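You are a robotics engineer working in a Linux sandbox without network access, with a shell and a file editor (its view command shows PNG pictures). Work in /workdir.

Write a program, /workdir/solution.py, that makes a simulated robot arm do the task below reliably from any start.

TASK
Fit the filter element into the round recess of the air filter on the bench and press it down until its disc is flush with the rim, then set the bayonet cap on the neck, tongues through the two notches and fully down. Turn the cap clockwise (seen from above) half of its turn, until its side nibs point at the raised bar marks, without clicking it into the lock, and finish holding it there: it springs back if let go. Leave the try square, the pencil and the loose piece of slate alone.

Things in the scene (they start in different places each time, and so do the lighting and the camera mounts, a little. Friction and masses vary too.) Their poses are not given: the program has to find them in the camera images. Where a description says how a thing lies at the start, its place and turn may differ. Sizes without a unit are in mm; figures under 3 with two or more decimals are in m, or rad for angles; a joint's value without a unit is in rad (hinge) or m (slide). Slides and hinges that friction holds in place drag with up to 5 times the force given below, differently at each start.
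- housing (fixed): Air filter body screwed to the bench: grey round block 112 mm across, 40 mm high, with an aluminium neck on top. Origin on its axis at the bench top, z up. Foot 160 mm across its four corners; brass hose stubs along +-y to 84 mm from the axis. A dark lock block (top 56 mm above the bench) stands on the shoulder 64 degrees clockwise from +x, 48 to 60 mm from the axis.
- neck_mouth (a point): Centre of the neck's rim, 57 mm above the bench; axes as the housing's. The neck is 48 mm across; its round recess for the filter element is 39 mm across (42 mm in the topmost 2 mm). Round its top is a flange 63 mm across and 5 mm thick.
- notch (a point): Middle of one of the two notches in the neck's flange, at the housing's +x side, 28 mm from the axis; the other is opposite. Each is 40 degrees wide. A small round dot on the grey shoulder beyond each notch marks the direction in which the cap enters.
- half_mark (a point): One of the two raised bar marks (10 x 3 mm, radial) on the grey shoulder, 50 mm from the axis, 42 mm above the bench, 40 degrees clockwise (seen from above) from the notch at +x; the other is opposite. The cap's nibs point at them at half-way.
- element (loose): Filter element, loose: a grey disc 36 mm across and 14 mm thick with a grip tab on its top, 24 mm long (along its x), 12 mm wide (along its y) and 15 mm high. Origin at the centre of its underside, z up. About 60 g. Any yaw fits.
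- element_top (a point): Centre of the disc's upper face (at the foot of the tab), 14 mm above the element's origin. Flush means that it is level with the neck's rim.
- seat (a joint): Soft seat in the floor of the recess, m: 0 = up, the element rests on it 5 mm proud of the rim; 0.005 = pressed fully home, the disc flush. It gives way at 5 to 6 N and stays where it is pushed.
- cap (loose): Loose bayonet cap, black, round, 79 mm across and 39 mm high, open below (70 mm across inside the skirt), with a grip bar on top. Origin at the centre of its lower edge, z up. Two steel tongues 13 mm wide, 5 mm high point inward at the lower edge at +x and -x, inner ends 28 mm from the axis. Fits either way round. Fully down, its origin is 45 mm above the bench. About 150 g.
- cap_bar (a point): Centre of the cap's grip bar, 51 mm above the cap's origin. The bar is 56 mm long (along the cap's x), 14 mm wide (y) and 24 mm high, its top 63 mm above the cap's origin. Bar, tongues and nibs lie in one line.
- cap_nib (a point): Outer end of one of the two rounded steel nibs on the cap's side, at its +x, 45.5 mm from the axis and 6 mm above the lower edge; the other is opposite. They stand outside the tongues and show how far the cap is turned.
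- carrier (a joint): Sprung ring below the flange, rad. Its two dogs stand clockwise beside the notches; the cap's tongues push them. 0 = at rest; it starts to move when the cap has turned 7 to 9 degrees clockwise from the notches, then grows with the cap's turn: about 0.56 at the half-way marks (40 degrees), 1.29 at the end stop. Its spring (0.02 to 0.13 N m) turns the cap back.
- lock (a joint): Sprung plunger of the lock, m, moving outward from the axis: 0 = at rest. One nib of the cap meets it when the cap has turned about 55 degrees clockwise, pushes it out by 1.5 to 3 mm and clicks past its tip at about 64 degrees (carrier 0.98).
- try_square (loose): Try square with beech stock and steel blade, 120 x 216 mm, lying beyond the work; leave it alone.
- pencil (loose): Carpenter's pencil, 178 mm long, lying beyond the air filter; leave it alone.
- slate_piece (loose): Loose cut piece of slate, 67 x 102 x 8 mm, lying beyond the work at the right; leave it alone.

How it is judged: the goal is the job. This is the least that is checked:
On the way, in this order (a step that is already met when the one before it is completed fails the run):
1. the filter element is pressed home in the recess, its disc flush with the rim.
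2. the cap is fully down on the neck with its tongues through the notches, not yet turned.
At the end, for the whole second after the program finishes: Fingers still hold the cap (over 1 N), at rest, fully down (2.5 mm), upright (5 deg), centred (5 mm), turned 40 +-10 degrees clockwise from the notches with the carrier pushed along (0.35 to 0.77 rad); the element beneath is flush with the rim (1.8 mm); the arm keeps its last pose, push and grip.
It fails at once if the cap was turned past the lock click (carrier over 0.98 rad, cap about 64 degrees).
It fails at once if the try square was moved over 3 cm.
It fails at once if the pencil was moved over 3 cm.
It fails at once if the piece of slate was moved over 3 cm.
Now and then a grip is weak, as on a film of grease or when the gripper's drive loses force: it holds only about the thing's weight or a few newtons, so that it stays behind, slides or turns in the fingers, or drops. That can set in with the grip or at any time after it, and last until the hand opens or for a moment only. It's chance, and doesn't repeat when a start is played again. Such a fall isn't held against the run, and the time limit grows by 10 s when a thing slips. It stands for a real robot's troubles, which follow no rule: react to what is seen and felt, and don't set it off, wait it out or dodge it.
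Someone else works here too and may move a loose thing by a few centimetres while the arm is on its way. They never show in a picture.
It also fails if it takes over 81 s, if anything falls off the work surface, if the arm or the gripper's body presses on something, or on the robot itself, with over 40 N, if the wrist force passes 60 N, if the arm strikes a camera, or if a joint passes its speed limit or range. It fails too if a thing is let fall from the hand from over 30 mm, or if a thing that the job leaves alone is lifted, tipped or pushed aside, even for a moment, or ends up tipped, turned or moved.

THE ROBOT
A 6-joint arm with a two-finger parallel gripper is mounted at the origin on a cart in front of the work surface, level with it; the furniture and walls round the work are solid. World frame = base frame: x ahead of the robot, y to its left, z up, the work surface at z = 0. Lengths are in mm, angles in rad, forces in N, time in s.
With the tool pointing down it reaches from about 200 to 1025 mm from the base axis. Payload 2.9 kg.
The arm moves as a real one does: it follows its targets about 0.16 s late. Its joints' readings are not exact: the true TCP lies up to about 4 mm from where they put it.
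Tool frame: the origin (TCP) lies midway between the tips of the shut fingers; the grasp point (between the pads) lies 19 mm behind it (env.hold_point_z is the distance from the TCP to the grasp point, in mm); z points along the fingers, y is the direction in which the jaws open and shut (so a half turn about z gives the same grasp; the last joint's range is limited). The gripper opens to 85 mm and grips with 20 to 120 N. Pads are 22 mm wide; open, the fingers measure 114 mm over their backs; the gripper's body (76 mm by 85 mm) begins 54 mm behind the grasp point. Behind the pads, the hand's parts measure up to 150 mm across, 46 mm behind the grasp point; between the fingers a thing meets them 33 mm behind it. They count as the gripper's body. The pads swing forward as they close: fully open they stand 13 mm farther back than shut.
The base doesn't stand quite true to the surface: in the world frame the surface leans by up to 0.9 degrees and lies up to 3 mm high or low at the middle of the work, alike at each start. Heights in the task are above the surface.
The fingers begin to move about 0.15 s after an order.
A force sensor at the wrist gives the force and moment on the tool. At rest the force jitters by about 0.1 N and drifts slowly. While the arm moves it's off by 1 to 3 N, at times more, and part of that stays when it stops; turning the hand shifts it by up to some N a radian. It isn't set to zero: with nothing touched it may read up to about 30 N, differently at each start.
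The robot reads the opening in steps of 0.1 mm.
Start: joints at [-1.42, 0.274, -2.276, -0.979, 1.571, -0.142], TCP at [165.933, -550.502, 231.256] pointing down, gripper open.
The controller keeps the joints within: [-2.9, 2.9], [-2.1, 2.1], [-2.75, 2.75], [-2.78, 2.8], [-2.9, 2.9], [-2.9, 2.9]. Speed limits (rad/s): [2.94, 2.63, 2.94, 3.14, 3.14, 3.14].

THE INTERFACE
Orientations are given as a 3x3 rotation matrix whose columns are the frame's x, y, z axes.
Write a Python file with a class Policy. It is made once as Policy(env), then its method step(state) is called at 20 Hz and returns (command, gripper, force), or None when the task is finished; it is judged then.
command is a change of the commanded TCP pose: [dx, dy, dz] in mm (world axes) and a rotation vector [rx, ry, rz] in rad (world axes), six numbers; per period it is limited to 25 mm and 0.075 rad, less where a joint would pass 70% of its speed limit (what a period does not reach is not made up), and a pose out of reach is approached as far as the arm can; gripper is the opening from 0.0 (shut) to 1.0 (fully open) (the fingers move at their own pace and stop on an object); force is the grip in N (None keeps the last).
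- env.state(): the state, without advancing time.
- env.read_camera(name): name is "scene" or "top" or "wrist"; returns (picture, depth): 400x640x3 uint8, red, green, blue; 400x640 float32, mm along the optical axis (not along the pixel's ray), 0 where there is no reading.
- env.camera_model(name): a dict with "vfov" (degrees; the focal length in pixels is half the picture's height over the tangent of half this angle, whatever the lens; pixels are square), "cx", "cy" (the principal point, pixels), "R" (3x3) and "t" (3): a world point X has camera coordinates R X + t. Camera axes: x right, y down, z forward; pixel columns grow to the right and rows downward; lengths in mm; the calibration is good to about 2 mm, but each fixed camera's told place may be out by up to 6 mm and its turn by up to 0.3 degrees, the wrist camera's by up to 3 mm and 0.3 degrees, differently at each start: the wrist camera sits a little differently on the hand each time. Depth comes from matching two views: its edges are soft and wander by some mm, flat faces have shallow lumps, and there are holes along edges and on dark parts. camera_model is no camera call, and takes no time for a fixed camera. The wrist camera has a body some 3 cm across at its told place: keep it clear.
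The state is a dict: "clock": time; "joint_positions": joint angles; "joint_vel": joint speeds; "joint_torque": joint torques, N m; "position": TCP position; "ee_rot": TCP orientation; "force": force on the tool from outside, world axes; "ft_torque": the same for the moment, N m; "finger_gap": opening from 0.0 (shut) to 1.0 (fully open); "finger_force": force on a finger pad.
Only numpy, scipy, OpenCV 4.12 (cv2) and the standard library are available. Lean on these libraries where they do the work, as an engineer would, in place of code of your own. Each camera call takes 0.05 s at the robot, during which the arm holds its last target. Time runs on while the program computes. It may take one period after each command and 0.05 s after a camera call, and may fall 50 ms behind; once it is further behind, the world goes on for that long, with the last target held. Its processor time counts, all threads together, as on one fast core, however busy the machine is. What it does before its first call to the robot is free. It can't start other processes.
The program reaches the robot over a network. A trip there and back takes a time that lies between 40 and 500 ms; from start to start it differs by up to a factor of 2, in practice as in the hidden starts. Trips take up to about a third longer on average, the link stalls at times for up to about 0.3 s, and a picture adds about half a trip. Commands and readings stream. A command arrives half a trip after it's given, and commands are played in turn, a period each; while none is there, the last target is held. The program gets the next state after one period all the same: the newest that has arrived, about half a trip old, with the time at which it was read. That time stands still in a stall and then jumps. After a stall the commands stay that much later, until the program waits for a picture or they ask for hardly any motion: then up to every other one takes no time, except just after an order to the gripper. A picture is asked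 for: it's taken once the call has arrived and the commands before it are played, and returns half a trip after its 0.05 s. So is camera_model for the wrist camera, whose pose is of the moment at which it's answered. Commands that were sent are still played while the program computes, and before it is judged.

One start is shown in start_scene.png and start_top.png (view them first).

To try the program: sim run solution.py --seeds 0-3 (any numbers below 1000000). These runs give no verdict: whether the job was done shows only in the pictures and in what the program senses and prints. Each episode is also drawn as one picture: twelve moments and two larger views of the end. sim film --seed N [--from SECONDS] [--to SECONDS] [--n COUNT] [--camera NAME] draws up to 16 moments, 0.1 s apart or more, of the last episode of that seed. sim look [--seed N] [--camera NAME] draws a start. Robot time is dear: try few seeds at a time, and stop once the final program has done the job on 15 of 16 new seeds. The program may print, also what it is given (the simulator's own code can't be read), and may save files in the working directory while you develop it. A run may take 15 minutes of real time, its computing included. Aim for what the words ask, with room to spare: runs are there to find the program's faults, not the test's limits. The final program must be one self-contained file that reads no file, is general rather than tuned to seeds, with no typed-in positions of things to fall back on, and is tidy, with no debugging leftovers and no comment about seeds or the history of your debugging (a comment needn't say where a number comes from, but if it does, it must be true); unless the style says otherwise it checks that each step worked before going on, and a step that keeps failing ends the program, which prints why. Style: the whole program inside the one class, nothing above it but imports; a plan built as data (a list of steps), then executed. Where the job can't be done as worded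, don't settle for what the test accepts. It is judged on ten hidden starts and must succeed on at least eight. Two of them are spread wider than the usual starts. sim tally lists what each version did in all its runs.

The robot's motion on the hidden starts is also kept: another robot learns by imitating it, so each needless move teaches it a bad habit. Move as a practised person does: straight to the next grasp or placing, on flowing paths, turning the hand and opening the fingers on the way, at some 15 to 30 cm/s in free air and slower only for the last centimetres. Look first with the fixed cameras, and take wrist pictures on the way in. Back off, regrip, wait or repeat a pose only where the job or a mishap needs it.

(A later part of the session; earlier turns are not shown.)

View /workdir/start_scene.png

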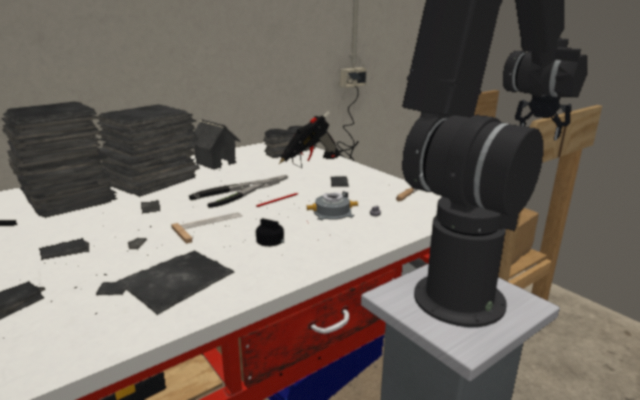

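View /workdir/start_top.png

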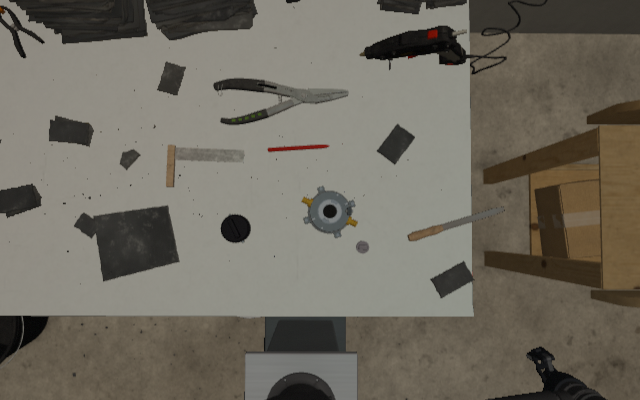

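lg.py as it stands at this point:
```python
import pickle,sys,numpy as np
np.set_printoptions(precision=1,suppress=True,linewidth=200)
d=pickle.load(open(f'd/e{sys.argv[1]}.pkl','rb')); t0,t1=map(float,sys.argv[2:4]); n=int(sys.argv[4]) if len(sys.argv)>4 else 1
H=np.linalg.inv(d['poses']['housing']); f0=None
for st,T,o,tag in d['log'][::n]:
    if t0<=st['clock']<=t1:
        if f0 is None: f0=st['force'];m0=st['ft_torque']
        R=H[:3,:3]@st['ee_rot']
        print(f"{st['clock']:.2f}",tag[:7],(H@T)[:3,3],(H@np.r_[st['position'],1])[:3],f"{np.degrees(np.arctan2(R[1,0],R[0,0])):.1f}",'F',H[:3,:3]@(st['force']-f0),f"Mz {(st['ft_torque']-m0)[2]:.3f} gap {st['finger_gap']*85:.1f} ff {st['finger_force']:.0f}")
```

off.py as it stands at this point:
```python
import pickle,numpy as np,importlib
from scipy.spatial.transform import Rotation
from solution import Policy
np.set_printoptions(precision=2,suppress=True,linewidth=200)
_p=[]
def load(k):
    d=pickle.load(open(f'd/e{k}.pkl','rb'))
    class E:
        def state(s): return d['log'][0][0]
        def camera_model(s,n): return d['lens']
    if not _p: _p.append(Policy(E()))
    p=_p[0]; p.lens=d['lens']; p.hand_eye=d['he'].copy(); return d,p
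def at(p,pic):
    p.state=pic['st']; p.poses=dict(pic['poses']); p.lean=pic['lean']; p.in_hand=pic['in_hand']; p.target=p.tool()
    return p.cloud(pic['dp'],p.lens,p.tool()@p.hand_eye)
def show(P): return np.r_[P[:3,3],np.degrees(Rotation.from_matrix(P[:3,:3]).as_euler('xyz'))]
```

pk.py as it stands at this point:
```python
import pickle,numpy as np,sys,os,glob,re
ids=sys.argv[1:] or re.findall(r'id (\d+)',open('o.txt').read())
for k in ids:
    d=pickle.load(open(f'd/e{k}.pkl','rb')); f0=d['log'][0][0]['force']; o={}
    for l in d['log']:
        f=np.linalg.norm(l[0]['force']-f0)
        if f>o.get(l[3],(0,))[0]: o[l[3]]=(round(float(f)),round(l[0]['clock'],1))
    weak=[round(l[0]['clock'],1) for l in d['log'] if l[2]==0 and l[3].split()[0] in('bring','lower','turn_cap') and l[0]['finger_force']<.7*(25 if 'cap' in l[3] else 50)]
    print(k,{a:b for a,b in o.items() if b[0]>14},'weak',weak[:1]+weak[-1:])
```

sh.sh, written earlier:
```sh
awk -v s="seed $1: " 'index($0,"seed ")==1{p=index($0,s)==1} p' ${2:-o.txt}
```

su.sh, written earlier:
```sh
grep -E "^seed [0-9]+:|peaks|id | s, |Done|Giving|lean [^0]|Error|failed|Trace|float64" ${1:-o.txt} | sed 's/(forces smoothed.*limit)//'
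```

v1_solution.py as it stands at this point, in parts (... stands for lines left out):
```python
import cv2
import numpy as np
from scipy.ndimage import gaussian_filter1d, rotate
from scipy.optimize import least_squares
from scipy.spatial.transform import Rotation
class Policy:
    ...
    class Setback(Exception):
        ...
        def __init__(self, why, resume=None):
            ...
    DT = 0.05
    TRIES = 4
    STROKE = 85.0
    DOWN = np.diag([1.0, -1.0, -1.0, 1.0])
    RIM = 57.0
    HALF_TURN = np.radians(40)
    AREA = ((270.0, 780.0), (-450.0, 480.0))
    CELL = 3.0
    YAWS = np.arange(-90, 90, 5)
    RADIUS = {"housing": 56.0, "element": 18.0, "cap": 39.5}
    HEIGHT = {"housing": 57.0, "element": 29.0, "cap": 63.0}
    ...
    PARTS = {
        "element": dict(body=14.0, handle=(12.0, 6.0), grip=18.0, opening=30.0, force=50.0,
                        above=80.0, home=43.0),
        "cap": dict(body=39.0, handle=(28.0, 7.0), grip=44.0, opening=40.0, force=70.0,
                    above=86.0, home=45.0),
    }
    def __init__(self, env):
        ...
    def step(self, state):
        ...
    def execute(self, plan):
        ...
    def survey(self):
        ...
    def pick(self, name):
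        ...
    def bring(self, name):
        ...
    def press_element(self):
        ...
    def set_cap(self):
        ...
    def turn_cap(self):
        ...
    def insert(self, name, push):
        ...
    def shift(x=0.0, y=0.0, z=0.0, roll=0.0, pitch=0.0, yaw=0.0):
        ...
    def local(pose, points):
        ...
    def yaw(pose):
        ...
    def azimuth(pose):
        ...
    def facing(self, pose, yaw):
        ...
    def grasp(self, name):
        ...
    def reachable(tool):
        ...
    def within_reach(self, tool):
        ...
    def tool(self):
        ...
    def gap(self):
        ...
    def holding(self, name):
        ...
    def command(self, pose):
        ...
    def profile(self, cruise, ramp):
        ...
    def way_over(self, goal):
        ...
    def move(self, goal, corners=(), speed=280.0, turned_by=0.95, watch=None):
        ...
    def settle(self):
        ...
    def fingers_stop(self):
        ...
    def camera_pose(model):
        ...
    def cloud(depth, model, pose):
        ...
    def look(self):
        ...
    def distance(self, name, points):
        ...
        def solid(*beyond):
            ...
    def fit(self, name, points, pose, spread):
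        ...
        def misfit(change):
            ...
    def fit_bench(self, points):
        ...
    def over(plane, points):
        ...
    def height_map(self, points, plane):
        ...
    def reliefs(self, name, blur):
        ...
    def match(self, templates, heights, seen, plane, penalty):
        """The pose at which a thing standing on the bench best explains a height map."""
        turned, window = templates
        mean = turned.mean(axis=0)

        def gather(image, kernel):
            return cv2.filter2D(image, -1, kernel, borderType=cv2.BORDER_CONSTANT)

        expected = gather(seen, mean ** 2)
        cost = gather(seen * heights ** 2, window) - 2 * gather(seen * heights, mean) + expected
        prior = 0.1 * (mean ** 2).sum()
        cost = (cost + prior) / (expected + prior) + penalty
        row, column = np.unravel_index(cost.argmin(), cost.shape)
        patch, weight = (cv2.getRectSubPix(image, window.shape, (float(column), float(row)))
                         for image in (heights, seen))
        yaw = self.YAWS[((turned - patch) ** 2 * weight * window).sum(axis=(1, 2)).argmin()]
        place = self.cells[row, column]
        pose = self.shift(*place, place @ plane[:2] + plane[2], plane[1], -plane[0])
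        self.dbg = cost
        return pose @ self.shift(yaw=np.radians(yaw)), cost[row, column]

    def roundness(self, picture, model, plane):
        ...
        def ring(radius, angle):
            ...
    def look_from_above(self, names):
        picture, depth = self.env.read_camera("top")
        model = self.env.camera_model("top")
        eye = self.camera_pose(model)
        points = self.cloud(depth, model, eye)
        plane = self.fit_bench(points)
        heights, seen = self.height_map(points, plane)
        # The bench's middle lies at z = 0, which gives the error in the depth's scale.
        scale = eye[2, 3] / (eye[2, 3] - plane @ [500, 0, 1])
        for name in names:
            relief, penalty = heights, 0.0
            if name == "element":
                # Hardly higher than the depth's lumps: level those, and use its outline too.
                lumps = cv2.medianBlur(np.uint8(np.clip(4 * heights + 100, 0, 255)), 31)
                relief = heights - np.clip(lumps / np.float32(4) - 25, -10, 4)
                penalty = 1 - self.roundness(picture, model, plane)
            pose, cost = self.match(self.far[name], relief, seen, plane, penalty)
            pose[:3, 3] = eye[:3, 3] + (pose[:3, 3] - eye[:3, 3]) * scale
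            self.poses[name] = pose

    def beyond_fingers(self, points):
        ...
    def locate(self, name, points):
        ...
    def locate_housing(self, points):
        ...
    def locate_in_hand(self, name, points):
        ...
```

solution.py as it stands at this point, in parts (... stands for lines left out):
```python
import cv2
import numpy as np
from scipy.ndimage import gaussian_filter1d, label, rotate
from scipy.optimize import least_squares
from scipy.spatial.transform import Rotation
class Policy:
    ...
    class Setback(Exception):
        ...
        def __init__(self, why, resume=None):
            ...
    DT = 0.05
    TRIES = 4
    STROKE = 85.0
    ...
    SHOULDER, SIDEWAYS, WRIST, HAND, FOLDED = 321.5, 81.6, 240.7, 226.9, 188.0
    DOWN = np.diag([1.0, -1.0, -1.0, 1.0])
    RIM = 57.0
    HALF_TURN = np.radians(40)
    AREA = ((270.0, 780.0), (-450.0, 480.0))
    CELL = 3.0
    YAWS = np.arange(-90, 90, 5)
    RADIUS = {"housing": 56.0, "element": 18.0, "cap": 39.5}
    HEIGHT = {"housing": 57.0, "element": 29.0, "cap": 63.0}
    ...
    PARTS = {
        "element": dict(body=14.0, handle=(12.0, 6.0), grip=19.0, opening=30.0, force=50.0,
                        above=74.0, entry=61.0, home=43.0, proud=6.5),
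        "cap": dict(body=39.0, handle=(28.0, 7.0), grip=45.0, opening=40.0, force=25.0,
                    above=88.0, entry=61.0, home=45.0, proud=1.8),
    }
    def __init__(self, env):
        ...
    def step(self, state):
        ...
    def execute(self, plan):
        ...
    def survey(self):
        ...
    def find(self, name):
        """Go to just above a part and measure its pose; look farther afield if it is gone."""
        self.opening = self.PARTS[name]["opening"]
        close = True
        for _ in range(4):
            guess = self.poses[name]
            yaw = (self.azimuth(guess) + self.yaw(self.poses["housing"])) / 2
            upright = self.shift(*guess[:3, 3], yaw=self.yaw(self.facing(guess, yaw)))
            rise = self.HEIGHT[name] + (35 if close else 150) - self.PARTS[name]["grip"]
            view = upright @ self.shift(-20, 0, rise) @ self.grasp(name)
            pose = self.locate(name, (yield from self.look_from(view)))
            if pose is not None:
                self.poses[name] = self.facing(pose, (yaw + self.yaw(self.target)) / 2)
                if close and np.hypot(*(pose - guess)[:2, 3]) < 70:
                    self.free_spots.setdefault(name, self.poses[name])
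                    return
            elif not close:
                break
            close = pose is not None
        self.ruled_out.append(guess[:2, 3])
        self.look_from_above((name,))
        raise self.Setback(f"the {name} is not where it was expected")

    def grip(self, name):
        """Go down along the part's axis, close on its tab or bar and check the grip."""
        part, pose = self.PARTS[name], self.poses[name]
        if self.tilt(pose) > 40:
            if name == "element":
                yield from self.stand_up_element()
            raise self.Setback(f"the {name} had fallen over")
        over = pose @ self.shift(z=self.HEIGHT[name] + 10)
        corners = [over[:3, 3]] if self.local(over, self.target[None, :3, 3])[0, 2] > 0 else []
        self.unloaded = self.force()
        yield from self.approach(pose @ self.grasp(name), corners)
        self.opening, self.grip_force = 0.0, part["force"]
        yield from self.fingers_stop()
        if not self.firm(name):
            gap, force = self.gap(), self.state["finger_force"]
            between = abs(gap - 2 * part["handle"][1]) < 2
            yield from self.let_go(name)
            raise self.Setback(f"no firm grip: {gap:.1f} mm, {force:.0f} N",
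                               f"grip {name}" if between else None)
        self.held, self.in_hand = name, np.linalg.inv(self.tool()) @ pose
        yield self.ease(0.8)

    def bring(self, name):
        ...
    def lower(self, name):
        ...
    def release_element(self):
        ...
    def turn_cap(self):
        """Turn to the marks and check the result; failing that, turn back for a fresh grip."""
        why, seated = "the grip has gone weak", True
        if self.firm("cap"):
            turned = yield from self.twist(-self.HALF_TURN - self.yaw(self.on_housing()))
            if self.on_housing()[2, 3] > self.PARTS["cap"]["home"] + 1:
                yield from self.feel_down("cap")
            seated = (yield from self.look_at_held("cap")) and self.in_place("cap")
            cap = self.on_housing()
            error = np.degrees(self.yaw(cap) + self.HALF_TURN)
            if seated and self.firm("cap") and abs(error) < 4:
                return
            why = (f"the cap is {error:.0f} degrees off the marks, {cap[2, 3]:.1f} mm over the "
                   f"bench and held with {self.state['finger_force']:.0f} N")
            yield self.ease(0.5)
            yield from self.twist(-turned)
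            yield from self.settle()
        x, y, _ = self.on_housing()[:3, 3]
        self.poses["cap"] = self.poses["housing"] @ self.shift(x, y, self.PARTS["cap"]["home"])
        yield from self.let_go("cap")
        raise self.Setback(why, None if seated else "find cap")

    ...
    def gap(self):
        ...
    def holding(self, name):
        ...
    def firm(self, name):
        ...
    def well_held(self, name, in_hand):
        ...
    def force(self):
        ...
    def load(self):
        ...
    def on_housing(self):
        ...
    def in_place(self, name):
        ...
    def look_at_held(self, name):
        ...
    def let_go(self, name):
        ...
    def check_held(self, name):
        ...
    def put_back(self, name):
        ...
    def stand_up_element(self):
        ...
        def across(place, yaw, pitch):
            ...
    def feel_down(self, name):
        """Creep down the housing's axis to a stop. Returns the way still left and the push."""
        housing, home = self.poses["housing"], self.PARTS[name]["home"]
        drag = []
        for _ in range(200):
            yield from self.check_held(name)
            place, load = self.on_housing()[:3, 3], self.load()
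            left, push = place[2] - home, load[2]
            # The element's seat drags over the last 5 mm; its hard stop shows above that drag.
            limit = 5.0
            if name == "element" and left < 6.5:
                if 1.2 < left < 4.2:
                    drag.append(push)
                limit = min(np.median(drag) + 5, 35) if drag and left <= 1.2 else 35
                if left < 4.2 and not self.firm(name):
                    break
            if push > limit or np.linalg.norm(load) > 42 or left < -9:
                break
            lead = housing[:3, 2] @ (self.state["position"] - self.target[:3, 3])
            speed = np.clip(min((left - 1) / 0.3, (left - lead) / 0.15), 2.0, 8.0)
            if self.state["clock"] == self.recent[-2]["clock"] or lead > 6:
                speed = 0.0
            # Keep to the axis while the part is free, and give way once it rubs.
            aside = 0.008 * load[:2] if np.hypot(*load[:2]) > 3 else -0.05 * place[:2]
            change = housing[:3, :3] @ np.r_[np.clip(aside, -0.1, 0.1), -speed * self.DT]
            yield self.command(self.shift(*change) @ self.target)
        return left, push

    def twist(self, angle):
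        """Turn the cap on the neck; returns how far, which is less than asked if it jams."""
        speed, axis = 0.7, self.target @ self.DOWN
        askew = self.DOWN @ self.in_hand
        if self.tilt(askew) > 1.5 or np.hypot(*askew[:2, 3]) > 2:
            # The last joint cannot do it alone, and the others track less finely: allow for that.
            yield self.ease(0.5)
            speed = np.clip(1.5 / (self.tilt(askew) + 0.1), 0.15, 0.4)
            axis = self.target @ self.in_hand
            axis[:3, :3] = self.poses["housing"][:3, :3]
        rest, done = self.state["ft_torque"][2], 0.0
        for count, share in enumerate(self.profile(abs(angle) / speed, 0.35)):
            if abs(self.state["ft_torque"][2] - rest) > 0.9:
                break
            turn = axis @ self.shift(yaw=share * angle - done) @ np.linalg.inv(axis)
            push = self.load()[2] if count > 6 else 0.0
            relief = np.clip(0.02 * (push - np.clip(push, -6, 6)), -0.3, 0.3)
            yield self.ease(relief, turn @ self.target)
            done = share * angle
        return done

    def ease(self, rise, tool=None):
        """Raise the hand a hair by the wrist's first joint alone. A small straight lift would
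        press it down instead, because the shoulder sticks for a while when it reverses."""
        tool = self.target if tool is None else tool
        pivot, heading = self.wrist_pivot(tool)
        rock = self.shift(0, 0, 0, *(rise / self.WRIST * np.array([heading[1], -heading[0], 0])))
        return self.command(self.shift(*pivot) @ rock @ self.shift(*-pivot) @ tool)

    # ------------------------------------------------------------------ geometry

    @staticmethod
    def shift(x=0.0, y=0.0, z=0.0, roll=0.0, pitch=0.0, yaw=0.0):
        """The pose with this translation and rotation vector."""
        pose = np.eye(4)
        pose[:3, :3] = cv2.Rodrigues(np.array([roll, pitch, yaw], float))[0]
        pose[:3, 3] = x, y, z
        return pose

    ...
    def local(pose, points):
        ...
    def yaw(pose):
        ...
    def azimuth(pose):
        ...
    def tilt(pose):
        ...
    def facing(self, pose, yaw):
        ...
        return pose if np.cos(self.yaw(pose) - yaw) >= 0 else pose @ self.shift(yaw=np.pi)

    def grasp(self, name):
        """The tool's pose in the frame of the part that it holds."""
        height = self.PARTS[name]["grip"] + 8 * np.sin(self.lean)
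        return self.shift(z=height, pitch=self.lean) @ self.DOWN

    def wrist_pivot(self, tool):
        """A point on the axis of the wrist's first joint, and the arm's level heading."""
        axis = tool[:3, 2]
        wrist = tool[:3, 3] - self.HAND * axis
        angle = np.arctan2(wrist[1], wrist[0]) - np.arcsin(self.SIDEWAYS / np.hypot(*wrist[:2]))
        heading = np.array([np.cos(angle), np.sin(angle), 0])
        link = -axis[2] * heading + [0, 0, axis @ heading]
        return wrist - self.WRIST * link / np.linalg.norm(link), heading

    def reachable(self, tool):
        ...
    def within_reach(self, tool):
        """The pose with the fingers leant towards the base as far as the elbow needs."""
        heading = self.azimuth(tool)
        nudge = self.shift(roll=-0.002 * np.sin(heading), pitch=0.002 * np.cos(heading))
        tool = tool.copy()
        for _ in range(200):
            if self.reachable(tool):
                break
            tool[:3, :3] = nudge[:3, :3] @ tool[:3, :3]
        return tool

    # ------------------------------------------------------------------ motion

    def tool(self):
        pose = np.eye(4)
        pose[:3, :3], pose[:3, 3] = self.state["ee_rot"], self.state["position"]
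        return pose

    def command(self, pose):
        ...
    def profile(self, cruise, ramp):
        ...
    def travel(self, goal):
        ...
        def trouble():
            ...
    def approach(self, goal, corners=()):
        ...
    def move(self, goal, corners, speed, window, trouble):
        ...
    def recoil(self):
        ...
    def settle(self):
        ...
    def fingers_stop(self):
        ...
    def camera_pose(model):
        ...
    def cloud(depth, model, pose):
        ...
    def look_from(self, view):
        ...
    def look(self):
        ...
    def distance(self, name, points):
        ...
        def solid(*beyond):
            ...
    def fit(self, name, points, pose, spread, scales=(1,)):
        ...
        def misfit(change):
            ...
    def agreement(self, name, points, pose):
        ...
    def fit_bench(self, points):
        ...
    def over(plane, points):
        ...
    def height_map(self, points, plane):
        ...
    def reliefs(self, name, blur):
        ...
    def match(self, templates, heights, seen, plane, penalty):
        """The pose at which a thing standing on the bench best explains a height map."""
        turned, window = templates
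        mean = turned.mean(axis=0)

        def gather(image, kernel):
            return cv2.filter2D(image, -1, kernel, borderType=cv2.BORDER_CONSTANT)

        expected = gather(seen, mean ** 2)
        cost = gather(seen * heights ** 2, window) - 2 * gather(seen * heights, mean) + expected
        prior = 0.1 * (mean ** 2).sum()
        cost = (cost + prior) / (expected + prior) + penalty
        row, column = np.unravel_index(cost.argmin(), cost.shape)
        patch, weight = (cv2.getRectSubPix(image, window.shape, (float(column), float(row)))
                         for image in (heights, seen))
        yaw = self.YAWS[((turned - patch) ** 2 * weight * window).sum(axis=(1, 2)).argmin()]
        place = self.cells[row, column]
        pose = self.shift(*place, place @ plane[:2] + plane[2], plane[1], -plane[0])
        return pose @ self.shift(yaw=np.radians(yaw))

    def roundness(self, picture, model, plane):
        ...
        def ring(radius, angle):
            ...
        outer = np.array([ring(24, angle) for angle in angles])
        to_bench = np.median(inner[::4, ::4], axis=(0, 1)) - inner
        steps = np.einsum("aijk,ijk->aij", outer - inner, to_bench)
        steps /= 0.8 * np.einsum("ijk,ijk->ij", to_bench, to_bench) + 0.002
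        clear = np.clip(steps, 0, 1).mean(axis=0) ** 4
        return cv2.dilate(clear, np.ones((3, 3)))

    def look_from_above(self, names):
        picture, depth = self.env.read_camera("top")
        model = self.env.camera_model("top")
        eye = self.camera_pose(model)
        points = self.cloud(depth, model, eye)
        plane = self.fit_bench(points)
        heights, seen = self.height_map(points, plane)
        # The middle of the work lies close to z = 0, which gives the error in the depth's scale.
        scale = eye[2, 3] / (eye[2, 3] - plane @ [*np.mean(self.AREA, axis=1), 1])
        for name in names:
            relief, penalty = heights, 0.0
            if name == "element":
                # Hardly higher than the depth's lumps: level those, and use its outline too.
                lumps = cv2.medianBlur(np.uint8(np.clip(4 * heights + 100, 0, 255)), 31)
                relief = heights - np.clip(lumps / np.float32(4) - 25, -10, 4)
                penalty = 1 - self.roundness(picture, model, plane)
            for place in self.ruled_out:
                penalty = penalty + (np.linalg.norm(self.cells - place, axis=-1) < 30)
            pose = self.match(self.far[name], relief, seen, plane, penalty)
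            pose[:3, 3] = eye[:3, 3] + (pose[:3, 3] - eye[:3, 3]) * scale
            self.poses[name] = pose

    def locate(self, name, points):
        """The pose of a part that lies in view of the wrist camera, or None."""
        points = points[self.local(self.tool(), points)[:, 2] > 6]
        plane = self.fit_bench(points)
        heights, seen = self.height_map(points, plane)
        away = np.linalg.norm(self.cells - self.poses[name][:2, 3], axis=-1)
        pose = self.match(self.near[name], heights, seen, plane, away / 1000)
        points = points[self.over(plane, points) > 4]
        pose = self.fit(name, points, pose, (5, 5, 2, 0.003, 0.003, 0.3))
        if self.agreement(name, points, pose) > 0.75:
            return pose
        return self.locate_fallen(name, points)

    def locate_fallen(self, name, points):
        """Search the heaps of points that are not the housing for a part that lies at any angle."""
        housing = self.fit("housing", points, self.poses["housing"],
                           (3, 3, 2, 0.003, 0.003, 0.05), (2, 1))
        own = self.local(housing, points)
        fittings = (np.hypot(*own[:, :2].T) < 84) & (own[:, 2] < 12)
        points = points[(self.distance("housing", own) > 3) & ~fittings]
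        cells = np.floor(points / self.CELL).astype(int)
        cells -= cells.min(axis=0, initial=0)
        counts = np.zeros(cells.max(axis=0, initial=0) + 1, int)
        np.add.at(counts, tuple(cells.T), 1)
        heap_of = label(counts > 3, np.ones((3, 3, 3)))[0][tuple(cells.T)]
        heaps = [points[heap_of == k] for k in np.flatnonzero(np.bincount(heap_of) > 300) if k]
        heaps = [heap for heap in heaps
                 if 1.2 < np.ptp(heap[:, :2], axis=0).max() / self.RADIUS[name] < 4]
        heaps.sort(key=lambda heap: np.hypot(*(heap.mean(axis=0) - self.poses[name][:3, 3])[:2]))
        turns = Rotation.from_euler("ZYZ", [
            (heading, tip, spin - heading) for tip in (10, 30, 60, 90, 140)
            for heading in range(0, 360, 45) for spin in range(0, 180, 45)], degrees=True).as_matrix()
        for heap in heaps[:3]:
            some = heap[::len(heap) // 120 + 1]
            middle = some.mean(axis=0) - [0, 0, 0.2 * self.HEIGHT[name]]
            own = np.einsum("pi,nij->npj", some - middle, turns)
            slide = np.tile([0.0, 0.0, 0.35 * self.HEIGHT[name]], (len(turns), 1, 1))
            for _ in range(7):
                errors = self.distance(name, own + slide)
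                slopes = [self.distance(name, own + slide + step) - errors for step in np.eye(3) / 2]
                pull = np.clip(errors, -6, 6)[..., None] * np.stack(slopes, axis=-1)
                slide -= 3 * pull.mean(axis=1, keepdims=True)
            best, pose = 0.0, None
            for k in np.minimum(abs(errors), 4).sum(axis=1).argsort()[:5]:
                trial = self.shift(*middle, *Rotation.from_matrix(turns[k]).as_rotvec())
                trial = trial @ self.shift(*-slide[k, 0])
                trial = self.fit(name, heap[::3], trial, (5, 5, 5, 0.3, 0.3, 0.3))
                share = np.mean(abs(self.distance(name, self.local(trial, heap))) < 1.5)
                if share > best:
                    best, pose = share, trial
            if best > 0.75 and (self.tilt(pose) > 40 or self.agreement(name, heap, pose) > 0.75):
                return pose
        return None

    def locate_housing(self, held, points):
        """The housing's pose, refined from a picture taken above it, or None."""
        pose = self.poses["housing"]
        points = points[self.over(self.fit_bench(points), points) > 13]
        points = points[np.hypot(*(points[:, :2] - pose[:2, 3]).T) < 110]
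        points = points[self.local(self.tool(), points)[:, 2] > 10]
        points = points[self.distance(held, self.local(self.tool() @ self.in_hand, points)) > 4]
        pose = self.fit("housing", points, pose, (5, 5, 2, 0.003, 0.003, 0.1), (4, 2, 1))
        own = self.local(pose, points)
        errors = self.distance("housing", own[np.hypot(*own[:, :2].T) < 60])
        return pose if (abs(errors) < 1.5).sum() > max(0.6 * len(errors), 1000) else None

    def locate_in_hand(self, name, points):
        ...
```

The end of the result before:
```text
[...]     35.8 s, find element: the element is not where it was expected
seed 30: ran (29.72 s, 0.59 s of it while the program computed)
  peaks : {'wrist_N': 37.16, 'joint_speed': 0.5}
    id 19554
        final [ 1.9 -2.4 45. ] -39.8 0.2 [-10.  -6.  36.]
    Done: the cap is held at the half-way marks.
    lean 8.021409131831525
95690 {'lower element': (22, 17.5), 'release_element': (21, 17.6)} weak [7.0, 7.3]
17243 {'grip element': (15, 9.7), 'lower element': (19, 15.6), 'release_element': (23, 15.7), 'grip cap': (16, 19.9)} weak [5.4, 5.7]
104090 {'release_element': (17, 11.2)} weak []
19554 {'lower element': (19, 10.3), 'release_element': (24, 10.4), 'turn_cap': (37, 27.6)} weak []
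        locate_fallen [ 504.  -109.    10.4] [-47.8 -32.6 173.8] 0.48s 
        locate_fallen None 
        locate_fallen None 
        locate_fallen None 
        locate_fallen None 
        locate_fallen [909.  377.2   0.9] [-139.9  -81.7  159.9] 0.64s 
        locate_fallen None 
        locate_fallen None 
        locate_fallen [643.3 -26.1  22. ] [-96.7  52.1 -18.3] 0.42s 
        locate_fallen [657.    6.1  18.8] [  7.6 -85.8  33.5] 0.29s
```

```bash
cd /workdir; sh sh.sh 17; python3 lg.py 19554 21 30 3; sim film --seed 17 --from 6 --to 21 --n 16 --camera scene; cp $(ls -t pics/*.png | head -1) pics/f1.png; sim film --seed 17 --from 6 --to 21 --n 16 --camera wrist;  cp $(ls -t pics/*.png | head -1) pics/f2.png
```

View /workdir/pics/f2.png

```text
seed 17: stopped at 44.27 s: the force at the wrist passed 60 N (44.27 s, 4.18 s of it while the program computed)
  peaks (forces smoothed over 0.04 s; joint_speed as a share of its limit): {'wrist_N': 75.07, 'joint_speed': 0.52}
  printed:
    id 104090
    [0.0] survey
    [0.3] find element
        locate [ 394.7 -251.6   -5.4] [0.7 0.1 6.1] 0.12s 
    [3.1] grip element
    [4.9] bring element
    DROP 5.7
    6.5 s, bring element: the element slipped out of the fingers
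    [6.5] find element
        locate_fallen [ 504.  -109.    10.4] [-47.8 -32.6 173.8] 0.48s 
        locate [ 504.  -109.    10.4] [-47.8 -32.6 173.8] 0.60s 
    [7.8] grip element
    18.3 s, grip element: the element had fallen over
    [18.3] find element
        locate_fallen None 
        locate None 
        locate_fallen None 
        locate None 
    24.0 s, find element: the element is not where it was expected
    [24.0] find element
        locate_fallen None 
        locate None 
        locate_fallen None 
        locate None 
    28.6 s, find element: the element is not where it was expected
    [28.6] find element
        locate_fallen [909.  377.2   0.9] [-139.9  -81.7  159.9] 0.64s 
        locate [909.  377.2   0.9] [-139.9  -81.7  159.9] 0.81s 
        locate_fallen None 
        locate None 
        locate_fallen None 
        locate None 
    35.8 s, find element: the element is not where it was expected
    [35.8] find element
        locate_fallen [643.3 -26.1  22. ] [-96.7  52.1 -18.3] 0.42s 
        locate [643.3 -26.1  22. ] [-96.7  52.1 -18.3] 0.64s 
        locate_fallen [657.    6.1  18.8] [  7.6 -85.8  33.5] 0.29s 
        locate [657.    6.1  18.8] [  7.6 -85.8  33.5] 0.51s 
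    [41.5] grip element
21.04 turn_ca [ 1.9 -1.  91.3] [ 1.5 -1.  91.4] 0.6 F [0. 0. 0.] Mz 0.000 gap 13.2 ff 27
21.20 turn_ca [ 1.9 -1.  91.3] [ 1.9 -1.1 91.6] 0.4 F [ 0.5 -0.8 -3.7] Mz 0.013 gap 13.2 ff 27
21.35 turn_ca [ 1.9 -1.  91.3] [ 1.9 -1.1 91.6] -0.6 F [ 0.2 -1.2 -2. ] Mz 0.038 gap 13.2 ff 27
21.50 turn_ca [ 1.9 -1.  91.3] [ 2.  -1.1 91.6] -2.0 F [ 0.1 -1.  -1.4] Mz 0.057 gap 13.2 ff 27
21.65 turn_ca [ 2.2 -1.2 91.6] [ 1.8 -1.3 91.3] -3.7 F [ 1.4 -1.6 14.1] Mz 0.072 gap 13.4 ff 29
21.79 turn_ca [ 3.  -1.5 92.4] [ 1.9 -1.4 91.2] -5.2 F [-0.3 -0.1 29.4] Mz 0.213 gap 13.4 ff 31
21.95 turn_ca [ 3.9 -1.8 93.2] [ 2.  -1.5 91.2] -6.9 F [-0.5  0.  32.1] Mz 0.224 gap 13.4 ff 32
22.10 turn_ca [ 4.7 -2.2 94. ] [ 2.1 -1.6 91.2] -8.5 F [-0.8  0.1 33.5] Mz 0.261 gap 13.4 ff 32
22.25 turn_ca [ 5.6 -2.6 94.8] [ 2.3 -1.6 91.2] -10.1 F [-0.4  0.2 34.6] Mz 0.245 gap 13.4 ff 32
22.39 turn_ca [ 6.4 -3.1 95.6] [ 2.4 -1.7 91.2] -11.6 F [-0.9  0.9 35.1] Mz 0.252 gap 13.4 ff 32
22.54 turn_ca [ 6.8 -3.4 96. ] [ 2.5 -1.8 91.3] -13.2 F [-0.9 -0.5  6. ] Mz 0.039 gap 13.4 ff 28
22.70 turn_ca [ 6.8 -3.5 96.1] [ 2.6 -2.  91.4] -14.9 F [-0.9  0.8  2.1] Mz 0.008 gap 13.4 ff 28
22.84 turn_ca [ 6.7 -3.7 96.1] [ 3.2 -2.5 92. ] -16.4 F [-0.7 -0.7 -4. ] Mz -0.002 gap 13.2 ff 27
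22.99 turn_ca [ 6.3 -3.7 95.8] [ 4.  -2.7 93.6] -18.0 F [-17.8   7.2 -23.5] Mz 0.140 gap 13.2 ff 24
23.15 turn_ca [ 5.6 -3.6 95.3] [ 3.7 -3.  93.6] -19.7 F [-14.9   5.  -20.2] Mz 0.295 gap 13.2 ff 26
23.29 turn_ca [ 4.8 -3.5 94.6] [ 3.7 -3.1 93.6] -21.2 F [-16.6   5.3 -21.7] Mz 0.295 gap 13.2 ff 25
23.44 turn_ca [ 4.2 -3.4 94.1] [ 3.5 -3.2 93.5] -22.8 F [-13.3   4.3 -18.3] Mz 0.240 gap 13.2 ff 26
23.60 turn_ca [ 3.7 -3.3 93.8] [ 3.4 -3.3 93.4] -24.5 F [-10.9   3.8 -12.7] Mz 0.188 gap 13.2 ff 27
23.75 turn_ca [ 3.5 -3.3 93.7] [ 3.5 -3.3 93.3] -26.1 F [-9.2  3.9 -8.3] Mz 0.133 gap 13.2 ff 27
23.89 turn_ca [ 3.4 -3.4 93.7] [ 3.5 -3.4 93.3] -27.6 F [-9.8  5.3 -9.3] Mz 0.144 gap 13.2 ff 27
24.04 turn_ca [ 3.4 -3.4 93.7] [ 3.4 -3.3 93.2] -29.3 F [-5.7  2.9 -2.9] Mz 0.034 gap 13.2 ff 28
24.20 turn_ca [ 3.3 -3.5 93.7] [ 3.2 -3.4 93.2] -30.9 F [-4.5  3.  -3. ] Mz 0.039 gap 13.2 ff 28
24.34 turn_ca [ 3.2 -3.5 93.7] [ 2.9 -3.5 93.1] -32.5 F [-4.   2.  -2.8] Mz 0.017 gap 13.2 ff 28
24.49 turn_ca [ 3.1 -3.6 93.7] [ 2.7 -3.5 93.2] -34.1 F [-3.1  2.1 -4.6] Mz -0.004 gap 13.2 ff 28
24.64 turn_ca [ 3.  -3.6 93.7] [ 2.4 -3.6 93.4] -35.7 F [ -4.1   1.5 -11.6] Mz 0.057 gap 13.2 ff 27
24.80 turn_ca [ 2.4 -3.4 93.2] [ 2.1 -3.6 93.6] -37.4 F [ -3.6   1.8 -20.9] Mz 0.109 gap 13.2 ff 25
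24.95 turn_ca [ 1.7 -3.1 92.4] [ 1.9 -3.5 93.7] -38.7 F [ -7.5   4.3 -19.2] Mz 0.121 gap 13.2 ff 26
25.10 turn_ca [ 1.6 -3.  91.7] [ 1.9 -3.4 93.8] -39.3 F [ -4.2   3.5 -18.6] Mz 0.147 gap 13.2 ff 26
25.24 turn_ca [ 1.5 -2.9 91.4] [ 1.9 -3.4 93.8] -39.5 F [ -4.9   4.5 -22.3] Mz 0.150 gap 13.2 ff 26
25.39 turn_ca [ 1.4 -2.8 91.1] [ 1.7 -3.3 94. ] -39.5 F [ -3.8   6.4 -30.8] Mz 0.016 gap 13.2 ff 25
25.55 turn_ca [ 1.2 -2.6 90.8] [ 1.6 -3.1 94.2] -39.5 F [ -5.4   6.7 -34.2] Mz 0.018 gap 13.2 ff 25
25.70 turn_ca [ 1.1 -2.4 90.5] [ 1.7 -3.1 94.1] -39.5 F [ -7.7   6.5 -23.4] Mz 0.088 gap 13.2 ff 26
25.84 turn_ca [ 0.9 -2.3 90.2] [ 1.9 -3.2 94. ] -39.5 F [ -8.    5.3 -19.7] Mz 0.157 gap 13.2 ff 27
25.99 turn_ca [ 0.7 -2.1 89.9] [ 1.9 -3.2 94. ] -39.5 F [ -7.8   4.5 -16.7] Mz 0.175 gap 13.2 ff 27
26.15 turn_ca [ 0.5 -2.  89.6] [ 2.  -3.3 93.9] -39.6 F [ -6.8   3.7 -13.2] Mz 0.147 gap 13.2 ff 27
26.30 turn_ca [ 0.3 -1.9 89.3] [ 2.1 -3.3 93.8] -39.6 F [ -6.2   3.2 -10. ] Mz 0.114 gap 13.2 ff 28
26.45 turn_ca [ 0.2 -1.8 89. ] [ 2.3 -3.4 93.7] -39.6 F [-5.8  3.3 -6.9] Mz 0.078 gap 13.2 ff 28
26.60 turn_ca [ 0.  -1.7 88.7] [ 2.4 -3.4 93.7] -39.6 F [-5.   3.7 -3.4] Mz 0.037 gap 13.2 ff 29
26.74 turn_ca [-0.1 -1.6 88.4] [ 2.5 -3.5 93.6] -39.6 F [-4.5  3.6 -0.7] Mz 0.002 gap 13.2 ff 29
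26.89 turn_ca [-0.2 -1.5 88.1] [ 2.4 -3.5 93.4] -39.6 F [-3.8  4.  -0.2] Mz -0.057 gap 13.2 ff 29
27.04 turn_ca [-0.3 -1.4 87.8] [ 2.4 -3.4 93. ] -39.6 F [-3.5  3.8 -1.3] Mz -0.071 gap 13.2 ff 29
27.20 turn_ca [-0.4 -1.3 87.5] [ 2.3 -3.4 92.8] -39.6 F [-3.4  3.1 -1.4] Mz -0.067 gap 13.2 ff 29
27.34 turn_ca [-0.5 -1.2 87.2] [ 2.1 -3.3 92.3] -39.6 F [-2.1  2.2 -1.7] Mz -0.063 gap 13.2 ff 29
27.50 turn_ca [-0.5 -1.2 87.2] [ 2.3 -3.5 91.3] -39.6 F [-1.9 -8.7 24.7] Mz 0.168 gap 13.2 ff 32
27.64 turn_ca [-0.5 -1.2 87.2] [ 2.4 -3.6 91.2] -39.6 F [-9.1 -7.1 32.8] Mz 0.268 gap 13.2 ff 33
27.80 turn_ca [-0.5 -1.2 87.2] [ 2.4 -3.6 91.2] -39.6 F [-9.1 -7.1 32.8] Mz 0.274 gap 13.2 ff 33
27.94 turn_ca [-0.5 -1.2 87.2] [ 2.4 -3.6 91.2] -39.6 F [-9.1 -6.9 32.9] Mz 0.264 gap 13.2 ff 33
picture: /workdir/pics/part_0_17.png
picture: /workdir/pics/part_1_17.png
```

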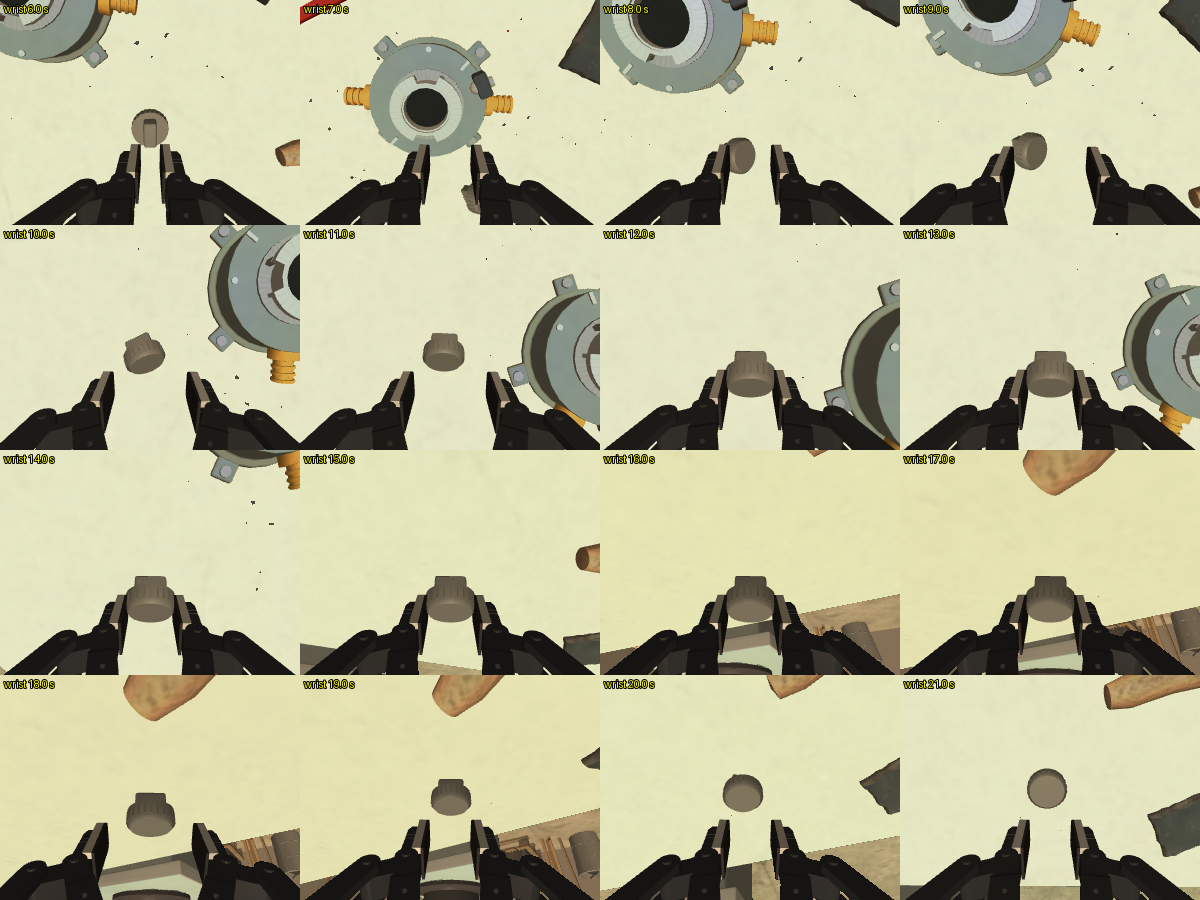

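```bash
cd /workdir; python3 - <<'E'
s=open('solution.py').read()
def between(a,b,new):
    global s
    i=s.index(a); j=s.index(b,i) if b else len(s); s=s[:i]+new+s[j:]
def rep(a,b):
    global s
    assert a in s,a
    s=s.replace(a,b)
between("    def twist(self","    # ------------------------------------------------------------------ geometry",'''    def twist(self, angle):
        """Turn the cap on the neck; returns how far, which is less than asked if it jams."""
        speed, axis = 0.7, self.target @ self.DOWN
        askew = self.DOWN @ self.in_hand
        if self.tilt(askew) > 1.5 or np.hypot(*askew[:2, 3]) > 2:
            # The last joint cannot do it alone, and the others track less finely: allow for that.
            yield self.ease(0.3)
            speed = np.clip(2.5 / (self.tilt(askew) + 0.1), 0.2, 0.4)
            axis = self.target @ self.in_hand
            axis[:3, :3] = self.poses["housing"][:3, :3]
        start, rest = np.linalg.inv(axis) @ self.target, self.state["ft_torque"][2]
        done, relief, least_lean = 0.0, 0.0, np.inf
        for count, share in enumerate(self.profile(abs(angle) / speed, 0.35)):
            if abs(self.state["ft_torque"][2] - rest) > 0.9:
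                break
            done = share * angle
            pose = axis @ self.shift(yaw=done) @ start
            # More lean towards the base would reverse the shoulder: let the pads give instead.
            heading = self.wrist_pivot(pose)[1]
            lean = -pose[:3, 2] @ heading
            least_lean = min(least_lean, lean)
            pose = self.rock(axis[:3, 3], heading, min(lean - least_lean, 0.025)) @ pose
            push = self.load()[2] if count > 6 else 0.0
            relief += np.clip(0.02 * (push - np.clip(push, -6, 6)), -0.3, 0.3)
            yield self.ease(relief, pose)
        return done

    def ease(self, rise, tool=None):
        """Raise the hand a hair by the wrist's first joint alone. A small straight lift would
        press it down instead, because the shoulder sticks for a while when it reverses."""
        tool = self.target if tool is None else tool
        return self.command(self.rock(*self.wrist_pivot(tool), rise / self.WRIST) @ tool)

''')
rep('''    def wrist_pivot(''','''    def rock(self, point, heading, angle):
        """The turn about a point that lifts what lies beyond it along the heading."""
        turn = self.shift(roll=angle * heading[1], pitch=-angle * heading[0])
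        return self.shift(*point) @ turn @ self.shift(*-point)

    def wrist_pivot(''')
between("        heading = self.azimuth(tool)\n        nudge","    # ------------------------------------------------------------------ motion",'''        for _ in range(200):
            if self.reachable(tool):
                break
            tool = self.rock(tool[:3, 3], self.wrist_pivot(tool)[1], -0.002) @ tool
        return tool

''')
rep('''["home"] + 1:''','''["home"] + 1.3:''')
rep('''            if name == "element":
                yield from self.stand_up''','''            clear = np.hypot(*(pose - self.poses["housing"])[:2, 3]) > 95
            if name == "element" and clear:
                yield from self.stand_up''')
rep('''                if close and np.hypot(*(pose - guess)[:2, 3]) < 70:
''','''                leeway = 70 if self.tilt(pose) < 40 else 15
                if close and np.hypot(*(pose - guess)[:2, 3]) < leeway:
''')
rep('''            upright = self.shift(*guess[:3, 3], yaw=self.yaw(self.facing(guess, yaw)))
''','''            if self.tilt(guess) < 40:
                upright = self.shift(*guess[:3, 3], yaw=self.yaw(self.facing(guess, yaw)))
            else:
                upright = self.shift(*guess[:3, 3], yaw=self.yaw(self.target)) @ self.shift(-20)
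''')
rep('''        fittings = (np.hypot(*own[:, :2].T) < 84) & (own[:, 2] < 12)
        points = points[(self.distance("housing", own) > 3) & ~fittings]
''','''        feet = (np.hypot(*own[:, :2].T) < 84) & (own[:, 2] < 12)
        lock = 54 * np.array([np.cos(np.radians(64)), -np.sin(np.radians(64))])
        by_lock = np.minimum(*(np.hypot(*(own[:, :2] - side * lock).T) for side in (1, -1))) < 15
        points = points[(self.distance("housing", own) > 3) & ~feet & ~(by_lock & (own[:, 2] < 58))]
''')
between("        heaps = [heap for heap in heaps","    def locate_housing",'''        heaps = [heap for heap in heaps
                 if 1.2 < np.ptp(heap[:, :2], axis=0).max() / self.RADIUS[name] < 4]
        away = [np.hypot(*(heap.mean(axis=0) - self.poses[name][:3, 3])[:2]) for heap in heaps]
        for k in np.argsort(away)[:3]:
            pose = self.fit_any_way(name, heaps[k]) if away[k] < 250 else None
            if pose is not None:
                return pose
        return None

    def fit_any_way(self, name, heap):
        """The pose in which a part explains a heap of points, tried from many turns, or None."""
        turns = Rotation.from_euler(
            "ZYZ", [(heading, tip, spin - heading) for tip in (10, 30, 60, 90, 120, 165)
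                    for heading in range(0, 360, 45) for spin in range(0, 180, 45)],
            degrees=True).as_matrix()
        some = heap[::len(heap) // 120 + 1]
        middle = some.mean(axis=0) - [0, 0, 0.2 * self.HEIGHT[name]]
        own = np.einsum("pi,nij->npj", some - middle, turns)
        slide = np.tile([0.0, 0.0, 0.35 * self.HEIGHT[name]], (len(turns), 1, 1))
        for _ in range(7):
            errors = self.distance(name, own + slide)
            slopes = [self.distance(name, own + slide + step) - errors for step in np.eye(3) / 2]
            pull = np.clip(errors, -6, 6)[..., None] * np.stack(slopes, axis=-1)
            slide -= 3 * pull.mean(axis=1, keepdims=True)
        best, pose = 0.75, None
        for k in np.minimum(abs(errors), 4).sum(axis=1).argsort()[:5]:
            trial = self.shift(*middle, *Rotation.from_matrix(turns[k]).as_rotvec())
            trial = trial @ self.shift(*-slide[k, 0])
            trial = self.fit(name, heap[::3], trial, (5, 5, 5, 0.3, 0.3, 0.3))
            if self.tilt(trial) < 80 and self.agreement(name, heap, trial) < 0.75:
                # No tab or bar shows on the upper face, so that face is the underside.
                trial = trial @ self.shift(z=self.PARTS[name]["body"]) @ self.DOWN
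            share = np.mean(abs(self.distance(name, self.local(trial, heap))) < 1.5)
            if share > best:
                best, pose = share, trial
        return pose

''')
rep('''        """The pose at which a thing standing on the bench best explains a height map."""''','''        """The pose at which a thing standing on the bench best explains a height map, and the
        share of it that stays unexplained."""''')
rep("return pose @ self.shift(yaw=np.radians(yaw))","return pose @ self.shift(yaw=np.radians(yaw)), cost[row, column]")
rep('''            pose = self.match(self.far[name], relief, seen, plane, penalty)
            pose[:3, 3] = eye[:3, 3] + (pose[:3, 3] - eye[:3, 3]) * scale
            self.poses[name] = pose
''','''            pose, cost = self.match(self.far[name], relief, seen, plane, penalty)
            pose[:3, 3] = eye[:3, 3] + (pose[:3, 3] - eye[:3, 3]) * scale
            if cost < 0.65 or name not in self.poses:
                self.poses[name] = pose
''')
rep("pose = self.match(self.near[name]","pose, _ = self.match(self.near[name]")
rep('''    def look_from_above(self, names):
''','''    def look_from_above(self, names):
        """Note the rough poses of these things as the top camera sees them."""
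''')
open('solution.py','w').write(s)
E
cat > t5.py <<'E'
from off import *
import glob,time
for f in sorted(glob.glob('d/e*.pkl')):
    try: d,p=load(f[3:-4])
    except KeyError: continue
    for pic in d['pics']:
        r={fn:P for fn,n,P in pic.get('res',[])}
        if 'locate_fallen' in r:
            p.hand_eye=pic['he']; pts=at(p,pic); n=pic['tag'].split()[1]; P=p.locate(n,pts)
            print(f,n,show(r['locate_fallen']),p.tilt(r['locate_fallen']).round(),None if P is None else (show(P),p.tilt(P).round()))
E
python3 t5.py
(cat solution.py devtail.py inj.py; echo "MODES={95690:('element',225,5),104090:('element',240,5),62643:('element',215,5)}; REDO={}; BACK={}; OFF={}") > devi.py; sim run devi.py --seeds 4,17,11,30 > o.txt; sh su.sh; python3 pk.py; grep -A1 fallen o.txt | grep locate_f; python3 lg.py 19554 21 30 4
```

```text
d/e17439.pkl element [499.24 -18.26  46.66 -10.8  -11.78 -19.02] 16.0 (array([499.24, -18.26,  46.66, -10.8 , -11.78, -19.02]), np.float64(16.0))
d/e21687.pkl cap [561.18 -52.56  46.74  -8.19   8.55 -11.65] 12.0 (array([561.18, -52.56,  46.74,  -8.19,   8.55, -11.65]), np.float64(12.0))
d/e27685.pkl cap [508.82 -54.35  38.93   0.79   0.58 -11.04] 1.0 (array([508.82, -54.35,  38.93,   0.79,   0.58, -11.04]), np.float64(1.0))
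d/e38007.pkl element [523.68  -0.89  39.69  20.27 -85.04 -48.32] 85.0 (array([ 371.27,  156.87,   22.65, -129.38,    2.19,  143.24]), np.float64(129.0))
d/e38007.pkl element [506.46  27.56  46.8   89.9    0.69  -1.59] 90.0 (array([ 546.93, -111.44,   58.09, -179.03,   -0.21,   90.03]), np.float64(179.0))
d/e38007.pkl element [497.98  28.28  42.98  79.56   3.63  13.19] 80.0 None
d/e38007.pkl element [488.29  17.48  39.46  34.   -83.33 119.83] 84.0 (array([ 529.89,   97.07,   21.17,   93.58,   86.02, -162.48]), np.float64(90.0))
d/e38007.pkl element [504.65 -13.89  40.05 -71.3   -1.95   4.25] 71.0 None
d/e38007.pkl element [505.53  29.78  46.3   87.75   1.09  -5.54] 88.0 (array([370.6 , 157.59,  23.05, 127.86,   2.39, -32.64]), np.float64(128.0))
d/e40797.pkl element [439.4    6.11  45.84   0.65   0.74  -5.55] 1.0 (array([439.45,   6.03,  45.79,   0.22,   0.61,  -8.2 ]), np.float64(1.0))
d/e51874.pkl cap [532.78  40.44  41.51   0.93   0.03  24.12] 1.0 (array([532.78,  40.44,  41.51,   0.93,   0.03,  24.12]), np.float64(1.0))
seed 4: ran (29.5 s, 0.84 s of it while the program computed)
  peaks : {'wrist_N': 22.91, 'joint_speed': 0.23}
    id 95690
    7.7 s, bring element: the element slipped out of the fingers
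        final [ 0.2 -0.3 45.3] -39.7 0.1 [-4. -1.  4.]
    Done: the cap is held at the half-way marks.
seed 17: ran (51.57 s, 1.42 s of it while the program computed)
  peaks : {'wrist_N': 17.56, 'joint_speed': 0.49}
    id 104090
    6.6 s, bring element: the element slipped out of the fingers
    20.6 s, grip element: the element had fallen over
    39.5 s, bring cap: the cap slipped out of the fingers
        final [ 0.8 -0.2 45.5] -39.5 0.1 [-2. -1.  0.]
    Done: the cap is held at the half-way marks.
seed 11: ran (48.35 s, 1.44 s of it while the program computed)
  peaks : {'wrist_N': 22.16, 'joint_speed': 0.52}
    id 62643
    6.4 s, bring element: the element slipped out of the fingers
    21.0 s, grip element: the element had fallen over
        final [ 0.2  0.4 45.1] -40.0 0.2 [ 1.  1. -1.]
    Done: the cap is held at the half-way marks.
seed 30: ran (25.47 s, 0.57 s of it while the program computed)
  peaks : {'wrist_N': 22.55, 'joint_speed': 0.49}
    id 19554
        final [ 2.  -0.8 45.8] -39.9 0.6 [-1. -1. -0.]
    Done: the cap is held at the half-way marks.
    lean 8.021409131831525
95690 {'lower element': (18, 16.6), 'release_element': (24, 16.9)} weak [7.3, 7.5]
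104090 {'lower element': (15, 34.0), 'release_element': (19, 34.1)} weak [6.1, 39.3]
62643 {'lower element': (18, 34.6), 'release_element': (23, 34.7)} weak [6.0, 6.2]
19554 {'lower element': (19, 10.5), 'release_element': (23, 10.6), 'turn_cap': (19, 21.2)} weak []
        locate_fallen [ 514.6 -117.8   18.1] [-125.8    0.4   -4.2] 0.41s 
        locate_fallen [ 514.3 -116.9   19.3] [-127.6    1.2   -7.6] 0.43s 
        locate_fallen [ 494.7 -108.3   16.5] [126.4   4.7  -1.9] 0.23s 
        locate_fallen [ 494.9 -107.1   16.6] [130.3  -9.5 -13.1] 0.35s 
21.16 turn_ca [ 2.   0.1 91.1] [ 1.5  0.3 91.3] -0.3 F [0. 0. 0.] Mz 0.000 gap 13.4 ff 29
21.36 turn_ca [ 1.9  0.1 91.1] [ 2.1  0.1 91.5] -0.3 F [  3.7  -1.6 -15.2] Mz 0.035 gap 13.2 ff 27
21.55 turn_ca [ 1.8  0.1 91.1] [ 2.2  0.  91.6] -1.5 F [  4.4  -2.2 -16.9] Mz 0.079 gap 13.2 ff 27
21.75 turn_ca [ 1.8  0.1 91.1] [ 1.7  0.  91.5] -4.8 F [  3.5  -2.1 -13. ] Mz 0.090 gap 13.4 ff 28
21.95 turn_ca [ 1.8  0.  91.1] [ 1.7 -0.3 91.6] -8.3 F [  4.1  -1.7 -13.2] Mz 0.088 gap 13.2 ff 28
22.15 turn_ca [ 1.8 -0.  91.1] [ 1.7 -0.2 91.6] -11.9 F [  4.5  -2.3 -14. ] Mz 0.061 gap 13.2 ff 27
22.36 turn_ca [ 1.8 -0.  91.1] [ 1.8 -0.3 91.7] -15.7 F [  4.2  -1.7 -16.5] Mz 0.050 gap 13.2 ff 27
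22.55 turn_ca [ 1.8 -0.1 91.1] [ 1.9 -0.4 91.8] -19.1 F [  4.1  -1.4 -17.5] Mz 0.014 gap 13.2 ff 27
22.75 turn_ca [ 1.9 -0.2 91.2] [ 1.9 -0.6 91.5] -22.6 F [ 4.  -2.4 -9. ] Mz 0.076 gap 13.4 ff 28
22.95 turn_ca [ 2.3 -0.4 91.5] [ 1.9 -0.6 91.5] -26.2 F [  3.5  -2.4 -10.8] Mz 0.043 gap 13.4 ff 28
23.15 turn_ca [ 2.4 -0.5 91.5] [ 2.  -0.6 91.6] -29.8 F [  4.6  -0.6 -14.7] Mz 0.015 gap 13.2 ff 27
23.36 turn_ca [ 2.4 -0.5 91.5] [ 2.1 -0.7 91.7] -33.5 F [  4.5  -1.7 -18.2] Mz -0.038 gap 13.2 ff 27
23.55 turn_ca [ 2.5 -0.6 91.5] [ 2.3 -0.8 91.9] -36.9 F [  5.1  -1.7 -19.9] Mz -0.038 gap 13.2 ff 27
23.76 turn_ca [ 2.5 -0.6 91.5] [ 2.4 -1.  91.9] -39.7 F [  4.5  -1.6 -19.5] Mz -0.045 gap 13.2 ff 27
```

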